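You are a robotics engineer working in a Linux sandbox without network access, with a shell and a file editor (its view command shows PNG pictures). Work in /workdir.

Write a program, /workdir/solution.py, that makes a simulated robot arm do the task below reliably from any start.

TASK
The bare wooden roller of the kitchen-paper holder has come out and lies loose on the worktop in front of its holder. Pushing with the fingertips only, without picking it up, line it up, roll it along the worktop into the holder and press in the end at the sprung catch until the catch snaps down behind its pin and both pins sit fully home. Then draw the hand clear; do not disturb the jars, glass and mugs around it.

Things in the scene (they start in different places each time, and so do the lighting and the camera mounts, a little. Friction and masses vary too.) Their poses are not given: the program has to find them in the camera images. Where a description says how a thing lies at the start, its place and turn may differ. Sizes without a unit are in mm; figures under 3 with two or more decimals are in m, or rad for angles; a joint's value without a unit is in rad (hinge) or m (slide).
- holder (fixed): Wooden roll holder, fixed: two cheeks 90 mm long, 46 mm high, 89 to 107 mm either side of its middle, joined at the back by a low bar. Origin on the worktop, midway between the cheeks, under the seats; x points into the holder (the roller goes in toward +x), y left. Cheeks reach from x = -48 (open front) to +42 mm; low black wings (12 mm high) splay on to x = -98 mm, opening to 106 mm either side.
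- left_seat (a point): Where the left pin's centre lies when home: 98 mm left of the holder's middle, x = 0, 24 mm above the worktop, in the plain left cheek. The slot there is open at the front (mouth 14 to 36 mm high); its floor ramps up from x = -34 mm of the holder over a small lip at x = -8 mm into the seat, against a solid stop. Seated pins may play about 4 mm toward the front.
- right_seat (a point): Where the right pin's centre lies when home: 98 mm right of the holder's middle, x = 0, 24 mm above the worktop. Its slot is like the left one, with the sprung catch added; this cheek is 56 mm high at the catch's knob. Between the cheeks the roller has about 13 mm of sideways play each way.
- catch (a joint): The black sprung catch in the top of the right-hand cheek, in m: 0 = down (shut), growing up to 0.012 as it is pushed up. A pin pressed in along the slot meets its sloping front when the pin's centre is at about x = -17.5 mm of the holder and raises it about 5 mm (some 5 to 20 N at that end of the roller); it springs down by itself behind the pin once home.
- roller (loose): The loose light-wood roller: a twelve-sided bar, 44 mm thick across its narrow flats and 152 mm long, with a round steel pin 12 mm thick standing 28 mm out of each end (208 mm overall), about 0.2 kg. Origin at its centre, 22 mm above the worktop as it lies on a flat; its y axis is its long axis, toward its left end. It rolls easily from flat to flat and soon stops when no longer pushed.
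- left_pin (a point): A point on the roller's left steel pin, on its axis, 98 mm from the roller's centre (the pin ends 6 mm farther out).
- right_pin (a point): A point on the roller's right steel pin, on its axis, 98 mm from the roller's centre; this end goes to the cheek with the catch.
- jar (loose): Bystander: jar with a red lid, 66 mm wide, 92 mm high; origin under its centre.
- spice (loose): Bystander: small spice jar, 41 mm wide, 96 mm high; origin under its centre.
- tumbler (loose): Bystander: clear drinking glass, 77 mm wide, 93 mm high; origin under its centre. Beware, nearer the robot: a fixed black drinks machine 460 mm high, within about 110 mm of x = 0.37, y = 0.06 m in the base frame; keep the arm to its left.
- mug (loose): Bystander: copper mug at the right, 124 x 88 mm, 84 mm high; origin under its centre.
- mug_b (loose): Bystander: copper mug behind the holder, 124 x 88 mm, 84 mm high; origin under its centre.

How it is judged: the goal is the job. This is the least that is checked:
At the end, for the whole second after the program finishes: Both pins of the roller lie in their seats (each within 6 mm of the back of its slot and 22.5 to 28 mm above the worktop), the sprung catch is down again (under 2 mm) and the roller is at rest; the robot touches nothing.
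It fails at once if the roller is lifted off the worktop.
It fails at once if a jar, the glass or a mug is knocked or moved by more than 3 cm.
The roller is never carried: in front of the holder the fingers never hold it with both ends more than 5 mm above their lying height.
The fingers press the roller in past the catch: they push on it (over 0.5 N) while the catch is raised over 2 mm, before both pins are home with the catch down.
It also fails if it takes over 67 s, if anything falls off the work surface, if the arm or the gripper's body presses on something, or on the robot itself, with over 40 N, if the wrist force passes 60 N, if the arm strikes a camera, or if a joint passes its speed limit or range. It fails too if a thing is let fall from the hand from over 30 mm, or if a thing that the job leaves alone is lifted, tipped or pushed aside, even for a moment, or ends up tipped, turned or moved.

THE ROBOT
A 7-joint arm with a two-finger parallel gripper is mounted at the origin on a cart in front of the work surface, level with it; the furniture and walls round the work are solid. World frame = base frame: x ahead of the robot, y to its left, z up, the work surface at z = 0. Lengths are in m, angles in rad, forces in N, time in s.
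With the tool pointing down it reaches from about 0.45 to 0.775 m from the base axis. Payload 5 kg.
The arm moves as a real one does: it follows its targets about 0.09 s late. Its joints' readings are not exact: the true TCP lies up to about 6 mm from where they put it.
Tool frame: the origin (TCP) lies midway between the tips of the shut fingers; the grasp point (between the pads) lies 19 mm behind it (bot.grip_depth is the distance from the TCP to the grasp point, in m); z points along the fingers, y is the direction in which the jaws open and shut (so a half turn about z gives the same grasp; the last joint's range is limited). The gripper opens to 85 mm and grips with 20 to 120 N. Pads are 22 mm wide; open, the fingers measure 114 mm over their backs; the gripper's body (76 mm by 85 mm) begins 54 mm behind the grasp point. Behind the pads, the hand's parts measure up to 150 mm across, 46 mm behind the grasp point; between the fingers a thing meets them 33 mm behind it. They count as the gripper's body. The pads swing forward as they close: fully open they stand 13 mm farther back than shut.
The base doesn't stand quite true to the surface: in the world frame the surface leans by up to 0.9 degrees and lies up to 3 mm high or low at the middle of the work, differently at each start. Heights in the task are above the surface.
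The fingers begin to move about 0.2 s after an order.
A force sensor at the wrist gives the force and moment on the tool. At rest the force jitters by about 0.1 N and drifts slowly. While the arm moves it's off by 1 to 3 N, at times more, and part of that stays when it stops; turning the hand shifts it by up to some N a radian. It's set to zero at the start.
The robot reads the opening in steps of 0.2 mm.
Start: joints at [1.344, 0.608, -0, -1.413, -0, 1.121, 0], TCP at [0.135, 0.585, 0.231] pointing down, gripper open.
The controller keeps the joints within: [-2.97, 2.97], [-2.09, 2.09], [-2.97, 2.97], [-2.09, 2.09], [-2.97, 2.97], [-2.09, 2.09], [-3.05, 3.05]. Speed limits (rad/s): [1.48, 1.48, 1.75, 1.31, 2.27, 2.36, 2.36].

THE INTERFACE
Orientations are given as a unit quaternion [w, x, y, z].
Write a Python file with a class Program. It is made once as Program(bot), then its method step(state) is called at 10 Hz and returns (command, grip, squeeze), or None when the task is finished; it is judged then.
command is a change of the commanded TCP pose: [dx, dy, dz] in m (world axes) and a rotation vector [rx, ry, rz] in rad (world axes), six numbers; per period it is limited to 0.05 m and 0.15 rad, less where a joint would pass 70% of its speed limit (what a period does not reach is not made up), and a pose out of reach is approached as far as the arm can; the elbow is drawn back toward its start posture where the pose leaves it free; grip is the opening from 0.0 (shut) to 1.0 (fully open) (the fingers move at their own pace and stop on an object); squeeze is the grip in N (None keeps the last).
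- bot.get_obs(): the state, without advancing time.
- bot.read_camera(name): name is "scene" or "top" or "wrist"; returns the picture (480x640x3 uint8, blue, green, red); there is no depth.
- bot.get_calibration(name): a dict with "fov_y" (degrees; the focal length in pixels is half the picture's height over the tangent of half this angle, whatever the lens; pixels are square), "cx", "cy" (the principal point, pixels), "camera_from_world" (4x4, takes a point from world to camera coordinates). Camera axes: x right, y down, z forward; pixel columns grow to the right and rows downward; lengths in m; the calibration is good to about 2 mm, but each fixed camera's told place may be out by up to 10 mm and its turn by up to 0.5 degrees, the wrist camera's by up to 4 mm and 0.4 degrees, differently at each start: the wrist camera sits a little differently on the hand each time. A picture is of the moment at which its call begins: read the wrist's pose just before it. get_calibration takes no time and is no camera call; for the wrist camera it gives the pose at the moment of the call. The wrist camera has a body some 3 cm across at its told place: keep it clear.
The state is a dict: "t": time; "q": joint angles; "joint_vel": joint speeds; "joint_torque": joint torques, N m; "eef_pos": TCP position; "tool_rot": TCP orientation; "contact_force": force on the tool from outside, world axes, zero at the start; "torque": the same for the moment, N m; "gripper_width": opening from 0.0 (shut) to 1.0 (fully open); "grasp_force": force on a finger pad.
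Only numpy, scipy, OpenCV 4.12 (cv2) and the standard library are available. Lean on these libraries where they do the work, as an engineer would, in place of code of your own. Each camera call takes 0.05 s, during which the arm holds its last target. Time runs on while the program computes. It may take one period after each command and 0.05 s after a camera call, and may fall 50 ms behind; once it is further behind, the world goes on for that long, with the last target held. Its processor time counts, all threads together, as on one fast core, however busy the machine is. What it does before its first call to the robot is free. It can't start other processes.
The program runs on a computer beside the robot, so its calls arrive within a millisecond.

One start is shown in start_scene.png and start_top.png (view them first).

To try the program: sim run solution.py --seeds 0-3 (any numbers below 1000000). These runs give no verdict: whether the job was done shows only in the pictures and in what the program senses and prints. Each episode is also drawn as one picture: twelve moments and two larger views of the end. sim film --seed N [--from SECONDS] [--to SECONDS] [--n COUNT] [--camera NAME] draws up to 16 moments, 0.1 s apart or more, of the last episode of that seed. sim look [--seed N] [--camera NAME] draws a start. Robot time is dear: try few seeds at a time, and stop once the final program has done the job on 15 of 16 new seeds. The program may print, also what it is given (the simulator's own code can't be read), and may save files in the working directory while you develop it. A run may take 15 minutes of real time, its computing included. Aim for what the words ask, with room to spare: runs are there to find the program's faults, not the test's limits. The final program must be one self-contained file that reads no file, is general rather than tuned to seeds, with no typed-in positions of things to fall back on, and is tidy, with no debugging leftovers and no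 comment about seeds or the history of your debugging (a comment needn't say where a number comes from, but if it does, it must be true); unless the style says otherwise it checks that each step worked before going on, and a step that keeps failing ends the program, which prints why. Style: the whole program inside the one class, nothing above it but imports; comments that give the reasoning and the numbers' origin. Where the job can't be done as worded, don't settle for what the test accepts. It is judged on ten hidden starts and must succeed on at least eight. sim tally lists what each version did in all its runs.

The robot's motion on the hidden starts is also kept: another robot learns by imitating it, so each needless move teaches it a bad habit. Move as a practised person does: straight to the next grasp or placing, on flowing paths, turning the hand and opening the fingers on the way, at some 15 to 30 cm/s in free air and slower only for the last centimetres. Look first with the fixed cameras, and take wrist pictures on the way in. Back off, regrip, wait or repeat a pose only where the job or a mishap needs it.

View /workdir/start_scene.png

View /workdir/start_top.png

```bash
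cd /workdir; ls -la; sim --help; sim run --help; sim look --help; sim film --help; nproc; python3 -c "import cv2,scipy;print(cv2.__version__,scipy.__version__)"
```

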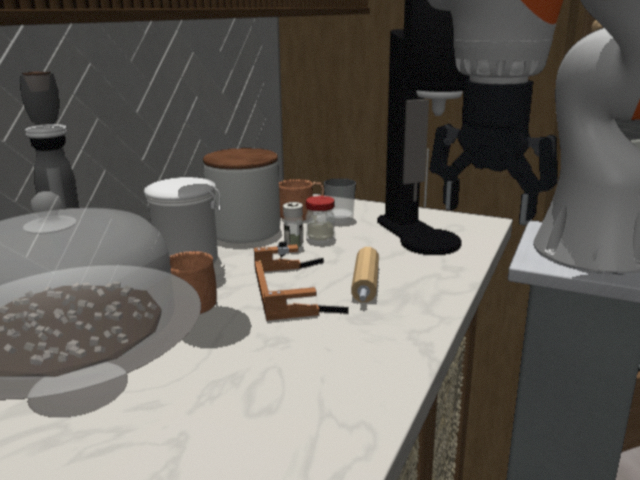

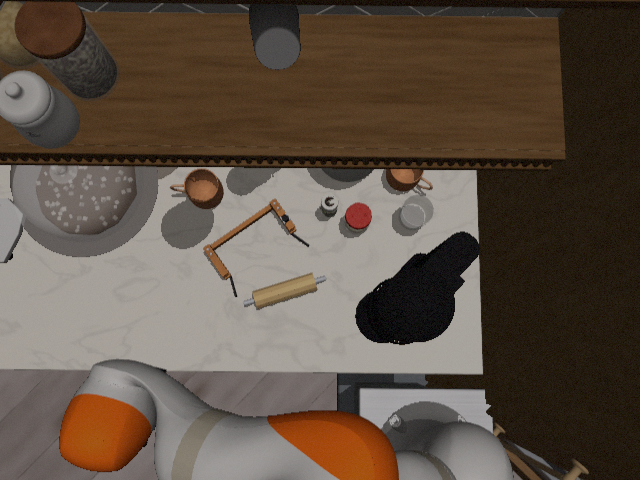

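```text
total 928
drwxr-xr-x  3 agent agent   4096 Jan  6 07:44 .
drwxr-xr-x 23 root  root    4096 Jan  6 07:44 ..
drwxr-xr-x  2 agent agent   4096 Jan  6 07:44 pics
-rw-r--r--  1 agent agent 433832 Jan  1  1970 start_scene.png
-rw-r--r--  1 agent agent 499789 Jan  1  1970 start_top.png
usage: sim [-h] {run,look,film,tally} ...

positional arguments:
  {run,look,film,tally}

options:
  -h, --help            show this help message and exit
usage: sim run [-h] [--seeds SEEDS] [--film] program

positional arguments:
  program

options:
  -h, --help     show this help message and exit
  --seeds SEEDS
  --film
usage: sim look [-h] [--seed SEED] [--camera CAMERA]

options:
  -h, --help       show this help message and exit
  --seed SEED
  --camera CAMERA
usage: sim film [-h] [--seed SEED] [--from START] [--to STOP] [--n N]
                [--camera CAMERA]

options:
  -h, --help       show this help message and exit
  --seed SEED
  --from START
  --to STOP
  --n N
  --camera CAMERA
4
4.12.0 1.16.1
```

```bash
cd /workdir; mkdir -p data; cat > probe.py <<'E'
import numpy as np, cv2, pickle, time, os, glob
class Program:
    def __init__(s,bot):
        s.bot=bot
        d={'obs':bot.get_obs()}
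        for n in ['scene','top','wrist']:
            d[n]=(bot.read_camera(n),bot.get_calibration(n))
        k=int(time.time()*1000)
        pickle.dump(d,open(f'/workdir/data/start_{k}.pkl','wb'))
        print(k, [a for a in dir(bot) if a[0]!='_'])
        np.set_printoptions(precision=4,suppress=True)
        print(d['obs'])
        for n in ['scene','top','wrist']:
            c=d[n][1]; print(n,c['fov_y'],c['cx'],c['cy'],list(c.keys())); print(np.linalg.inv(c['camera_from_world']))
    def step(s,st): return None
E
sim run probe.py --seeds 0-7 | head -150; ls data pics
```

```text
seed 0: ran (1.45 s)
  peaks (forces smoothed over 0.04 s; joint_speed as a share of its limit): {'wrist_N': 0.02, 'joint_speed': 0.0}
  printed:
    1799221553033 ['PlanningError', 'get_calibration', 'get_obs', 'grip_depth', 'read_camera']
    {'t': 0.0, 'q': array([ 1.344 ,  0.6078,  0.    , -1.4132, -0.    ,  1.1206,  0.    ]), 'joint_vel': array([-0.0034, -0.0012, -0.0029,  0.0002,  0.0015,  0.0047,  0.0005]), 'joint_torque': array([ -0.146 , -58.7902,  -0.576 ,  23.7306,  -0.6464,   0.0263,
             0.0063]), 'eef_pos': array([0.1349, 0.5846, 0.2313]), 'tool_rot': array([ 0.    ,  0.7826,  0.6226, -0.    ]), 'contact_force': array([0., 0., 0.]), 'torque': array([-0.0045, -0.0029, -0.0067]), 'grasp_force': 0.0, 'gripper_width': 1.0009953161592504}
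    scene 43.85437767185807 320.35841193805425 228.08297633157875 ['fov_y', 'cx', 'cy', 'camera_from_world']
    [[-0.9117 -0.124   0.3918  0.0206]
     [-0.4101  0.3347 -0.8484  1.2622]
     [-0.0259 -0.9341 -0.356   0.4617]
     [ 0.      0.      0.      1.    ]]
    top 42.13959811296882 316.5185063335209 237.76991836354605 ['fov_y', 'cx', 'cy', 'camera_from_world']
    [[-0.0002 -0.9899  0.1416  0.3049]
     [-1.      0.0012  0.0066  0.2908]
     [-0.0067 -0.1416 -0.9899  1.5368]
     [ 0.      0.      0.      1.    ]]
    wrist 68.0734451204296 316.51718111626735 237.12557477509046 ['fov_y', 'cx', 'cy', 'camera_from_world']
    [[ 0.9745 -0.2136 -0.0691  0.1766]
     [-0.2245 -0.9265 -0.3018  0.6562]
     [ 0.0004  0.3096 -0.9509  0.3745]
     [ 0.      0.      0.      1.    ]]
seed 1: ran (1.45 s)
  peaks (forces smoothed over 0.04 s; joint_speed as a share of its limit): {'wrist_N': 0.03, 'joint_speed': 0.0}
  printed:
    1799221552988 ['PlanningError', 'get_calibration', 'get_obs', 'grip_depth', 'read_camera']
    {'t': 0.0, 'q': array([ 1.344 ,  0.6078,  0.    , -1.4132,  0.    ,  1.1206, -0.    ]), 'joint_vel': array([-0.0027,  0.0001,  0.0035,  0.0029,  0.002 ,  0.0021,  0.0016]), 'joint_torque': array([ -0.7208, -58.3769,  -0.8376,  23.9061,  -0.6686,  -0.0035,
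             0.0062]), 'eef_pos': array([0.1349, 0.5846, 0.2313]), 'tool_rot': array([ 0.    ,  0.7826,  0.6226, -0.    ]), 'contact_force': array([0., 0., 0.]), 'torque': array([ 0.0066, -0.0152,  0.0045]), 'grasp_force': 0.0, 'gripper_width': 1.0009953161592504}
    scene 43.85437767185807 320.35841193805425 228.08297633157875 ['fov_y', 'cx', 'cy', 'camera_from_world']
    [[-0.8955 -0.1644  0.4136  0.044 ]
     [-0.445   0.318  -0.8372  1.286 ]
     [ 0.0061 -0.9337 -0.3579  0.4544]
     [ 0.      0.      0.      1.    ]]
    top 42.13959811296882 316.5185063335209 237.76991836354605 ['fov_y', 'cx', 'cy', 'camera_from_world']
    [[-0.019  -0.9939  0.1085  0.3183]
     [-0.9998  0.0187 -0.0036  0.2957]
     [ 0.0015 -0.1085 -0.9941  1.5286]
     [ 0.      0.      0.      1.    ]]
    wrist 68.0734451204296 316.51718111626735 237.12557477509046 ['fov_y', 'cx', 'cy', 'camera_from_world']
    [[ 0.9745 -0.2136 -0.0691  0.1766]
     [-0.2245 -0.9265 -0.3018  0.6562]
     [ 0.0004  0.3096 -0.9509  0.3745]
     [ 0.      0.      0.      1.    ]]
seed 2: ran (1.45 s)
  peaks (forces smoothed over 0.04 s; joint_speed as a share of its limit): {'wrist_N': 0.04, 'joint_speed': 0.0}
  printed:
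    1799221552963 ['PlanningError', 'get_calibration', 'get_obs', 'grip_depth', 'read_camera']
    {'t': 0.0, 'q': array([ 1.344 ,  0.6078,  0.    , -1.4132, -0.    ,  1.1206,  0.    ]), 'joint_vel': array([ 0.002 ,  0.0013,  0.002 , -0.0026,  0.0013,  0.0011,  0.0004]), 'joint_torque': array([ -0.0087, -58.8805,  -0.5182,  23.6925,  -0.6378,   0.0338,
            -0.0011]), 'eef_pos': array([0.1349, 0.5846, 0.2313]), 'tool_rot': array([ 0.    ,  0.7826,  0.6226, -0.    ]), 'contact_force': array([0., 0., 0.]), 'torque': array([ 0.0017,  0.0087, -0.0047]), 'grasp_force': 0.0, 'gripper_width': 1.0009953161592504}
    scene 43.85437767185807 320.35841193805425 228.08297633157875 ['fov_y', 'cx', 'cy', 'camera_from_world']
    [[-0.9    -0.1552  0.4073  0.0133]
     [-0.4359  0.3314 -0.8368  1.2642]
     [-0.0051 -0.9306 -0.3659  0.4636]
     [ 0.      0.      0.      1.    ]]
    top 42.13959811296882 316.5185063335209 237.76991836354605 ['fov_y', 'cx', 'cy', 'camera_from_world']
    [[-0.0298 -0.9892  0.1434  0.285 ]
     [-0.9994  0.0321  0.0139  0.2688]
     [-0.0183 -0.1429 -0.9896  1.5583]
     [ 0.      0.      0.      1.    ]]
    wrist 68.0734451204296 316.51718111626735 237.12557477509046 ['fov_y', 'cx', 'cy', 'camera_from_world']
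    [[ 0.9745 -0.2136 -0.0691  0.1766]
     [-0.2245 -0.9265 -0.3018  0.6562]
     [ 0.0004  0.3096 -0.9509  0.3745]
     [ 0.      0.      0.      1.    ]]
seed 3: ran (1.45 s)
  peaks (forces smoothed over 0.04 s; joint_speed as a share of its limit): {'wrist_N': 0.04, 'joint_speed': 0.0}
  printed:
    1799221552909 ['PlanningError', 'get_calibration', 'get_obs', 'grip_depth', 'read_camera']
    {'t': 0.0, 'q': array([ 1.344 ,  0.6078, -0.    , -1.4132,  0.    ,  1.1206,  0.    ]), 'joint_vel': array([ 0.0003,  0.0018, -0.0005, -0.0017,  0.    , -0.0018,  0.0002]), 'joint_torque': array([  0.7782, -58.7623,  -0.1429,  23.7307,  -0.606 ,   0.0291,
             0.0076]), 'eef_pos': array([0.1349, 0.5846, 0.2313]), 'tool_rot': array([ 0.    ,  0.7826,  0.6226, -0.    ]), 'contact_force': array([0., 0., 0.]), 'torque': array([-0.0044, -0.0061, -0.0094]), 'grasp_force': 0.0, 'gripper_width': 1.0009953161592504}
    scene 43.85437767185807 320.35841193805425 228.08297633157875 ['fov_y', 'cx', 'cy', 'camera_from_world']
    [[-0.8959 -0.1571  0.4156  0.0186]
     [-0.4443  0.3045 -0.8426  1.2796]
     [ 0.0059 -0.9395 -0.3426  0.4546]
     [ 0.      0.      0.      1.    ]]
    top 42.13959811296882 316.5185063335209 237.76991836354605 ['fov_y', 'cx', 'cy', 'camera_from_world']
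    [[-0.0122 -0.9898  0.1418  0.2808]
     [-0.9999  0.0129  0.0039  0.2782]
     [-0.0057 -0.1418 -0.9899  1.5481]
     [ 0.      0.      0.      1.    ]]
    wrist 68.0734451204296 316.51718111626735 237.12557477509046 ['fov_y', 'cx', 'cy', 'camera_from_world']
    [[ 0.9745 -0.2136 -0.0691  0.1766]
     [-0.2245 -0.9265 -0.3018  0.6562]
     [ 0.0004  0.3096 -0.9509  0.3745]
     [ 0.      0.      0.      1.    ]]
seed 4: ran (1.45 s)
  peaks (forces smoothed over 0.04 s; joint_speed as a share of its limit): {'wrist_N': 0.02, 'joint_speed': 0.0}
  printed:
    1799221557260 ['PlanningError', 'get_calibration', 'get_obs', 'grip_depth', 'read_camera']
    {'t': 0.0, 'q': array([ 1.344 ,  0.6078,  0.    , -1.4132,  0.    ,  1.1206, -0.    ]), 'joint_vel': array([-0.0009, -0.0012, -0.0016,  0.0009,  0.0011, -0.0005,  0.    ]), 'joint_torque': array([ -0.4899, -58.3553,  -0.7373,  23.913 ,  -0.6665,   0.0006,
            -0.0027]), 'eef_pos': array([0.1349, 0.5846, 0.2313]), 'tool_rot': array([ 0.    ,  0.7826,  0.6226, -0.    ]), 'contact_force': array([0., 0., 0.]), 'torque': array([ 0.0174, -0.0125,  0.0187]), 'grasp_force': 0.0, 'gripper_width': 1.0009953161592504}
    scene 43.85437767185807 320.35841193805425 228.08297633157875 ['fov_y', 'cx', 'cy', 'camera_from_world']
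    [[-0.8994 -0.1747  0.4008  0.0357]
     [-0.4368  0.3199 -0.8408  1.2924]
     [ 0.0187 -0.9312 -0.364   0.4793]
     [ 0.      0.      0.      1.    ]]
    top 42.13959811296882 316.5185063335209 237.76991836354605 ['fov_y', 'cx', 'cy', 'camera_from_world']
    [[-0.0353 -0.9903  0.1346  0.3158]
     [-0.9994  0.0342 -0.0103  0.2961]
     [ 0.0056 -0.1349 -0.9908  1.5258]
     [ 0.      0.      0.      1.    ]]
    wrist 68.0734451204296 316.51718111626735 237.12557477509046 ['fov_y', 'cx', 'cy', 'camera_from_world']
    [[ 0.9745 -0.2136 -0.0691  0.1766]
     [-0.2245 -0.9265 -0.3018  0.6562]
     [ 0.0004  0.3096 -0.9509  0.3745]
     [ 0.      0.      0.      1.    ]]
seed 5: ran (1.45 s)
  peaks (forces smoothed over 0.04 s; joint_speed as a share of its limit): {'wrist_N': 0.02, 'joint_speed': 0.0}
  printed:
    1799221557166 ['PlanningError', 'get_calibration', 'get_obs', 'grip_depth', 'read_camera']
    {'t': 0.0, 'q': array([ 1.344 ,  0.6078,  0.    , -1.4132,  0.    ,  1.1206, -0.    ]), 'joint_vel': array([-0.0015, -0.003 ,  0.0011, -0.0005,  0.0012, -0.0045, -0.0018]), 'joint_torque': array([ -0.2008, -58.9472,  -0.6071,  23.656 ,  -0.6505,   0.0372,
             0.0091]), 'eef_pos': array([0.1349, 0.5846, 0.2313]), 'tool_rot': array([ 0.    ,  0.7826,  0.6226, -0.    ]), 'contact_force': array([0., 0., 0.]), 'torque': array([-0.0015,  0.0039,  0.0063]), 'grasp_force': 0.0, 'gripper_width': 1.0009953161592504}
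    scene 43.85437767185807 320.35841193805425 228.08297633157875 ['fov_y', 'cx', 'cy', 'camera_from_world']
    [[-0.8938 -0.1367  0.427   0.0294]
     [-0.4481  0.3047 -0.8404  1.2904]
     [-0.0152 -0.9426 -0.3337  0.4626]
     [ 0.      0.      0.      1.    ]]
    top 42.13959811296882 316.5185063335209 237.76991836354605 ['fov_y', 'cx', 'cy', 'camera_from_world']
    [[-0.0224 -0.9886  0.1491  0.2785]
     [-0.9997  0.024   0.0086  0.2716]
     [-0.0121 -0.1488 -0.9888  1.5515]
     [ 0.      0.      0.      1.    ]]
    wrist 68.0734451204296 316.51718111626735 237.12557477509046 ['fov_y', 'cx', 'cy', 'camera_from_world']
    [[ 0.9745 -0.2136 -0.0691  0.1766]
     [-0.2245 -0.9265 -0.3018  0.6562]
     [ 0.0004  0.3096 -0.9509  0.3745]
     [ 0.      0.      0.      1.    ]]
seed 6: ran (1.45 s)
  peaks (forces smoothed over 0.04 s; joint_speed as a share of its limit): {'wrist_N': 0.03, 'joint_speed': 0.0}
  printed:
    1799221557175 ['PlanningError', 'get_calibration', 'get_obs', 'grip_depth', 'read_camera']
    {'t': 0.0, 'q': array([ 1.344 ,  0.6078,  0.    , -1.4132, -0.    ,  1.1206, -0.    ]), 'joint_vel': array([ 0.0002, -0.0021, -0.0011,  0.0003,  0.0006, -0.0016,  0.0003]), 'joint_torque': array([ -0.6584, -58.5086,  -0.8171,  23.8454,  -0.6768,   0.0081,
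             0.0014]), 'eef_pos': array([0.1349, 0.5846, 0.2313]), 'tool_rot': array([ 0.    ,  0.7826,  0.6226, -0.    ]), 'contact_force': array([0., 0., 0.]), 'torque': array([0.0077, 0.0028, 0.0036]), 'grasp_force': 0.0, 'gripper_width': 1.0009953161592504}
    scene 43.85437767185807 320.35841193805425 228.08297633157875 ['fov_y', 'cx', 'cy', 'camera_from_world']
    [[-0.9042 -0.1384  0.4041  0.0443]
     [-0.4269  0.3252 -0.8438  1.296 ]
     [-0.0147 -0.9355 -0.3531  0.4855]
     [ 0.      0.      0.      1.    ]]
    top 42.13959811296882 316.5185063335209 237.76991836354605 ['fov_y', 'cx', 'cy', 'camera_from_world']
    [[ 0.0253 -0.9916  0.1269  0.3007]
     [-0.9997 -0.0249  0.0047  0.2698]
     [-0.0015 -0.127  -0.9919  1.5607]
     [ 0.      0.      0.      1.    ]]
    wrist 68.0734451204296 316.51718111626735 237.12557477509046 ['fov_y', 'cx', 'cy', 'camera_from_world']
    [[ 0.9745 -0.2136 -0.0691  0.1766]
     [-0.2245 -0.9265 -0.3018  0.6562]
     [ 0.0004  0.3096 -0.9509  0.3745]
     [ 0.      0.      0.      1.    ]]
seed 7: ran (1.45 s)
  peaks (forces smoothed over 0.04 s; joint_speed as a share of its limit): {'wrist_N': 0.04, 'joint_speed': 0.0}
  printed:
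data:
start_1799221552909.pkl
start_1799221552963.pkl
start_1799221552988.pkl
start_1799221553033.pkl
start_1799221557166.pkl
start_1799221557175.pkl
start_1799221557256.pkl
start_1799221557260.pkl

pics:
```

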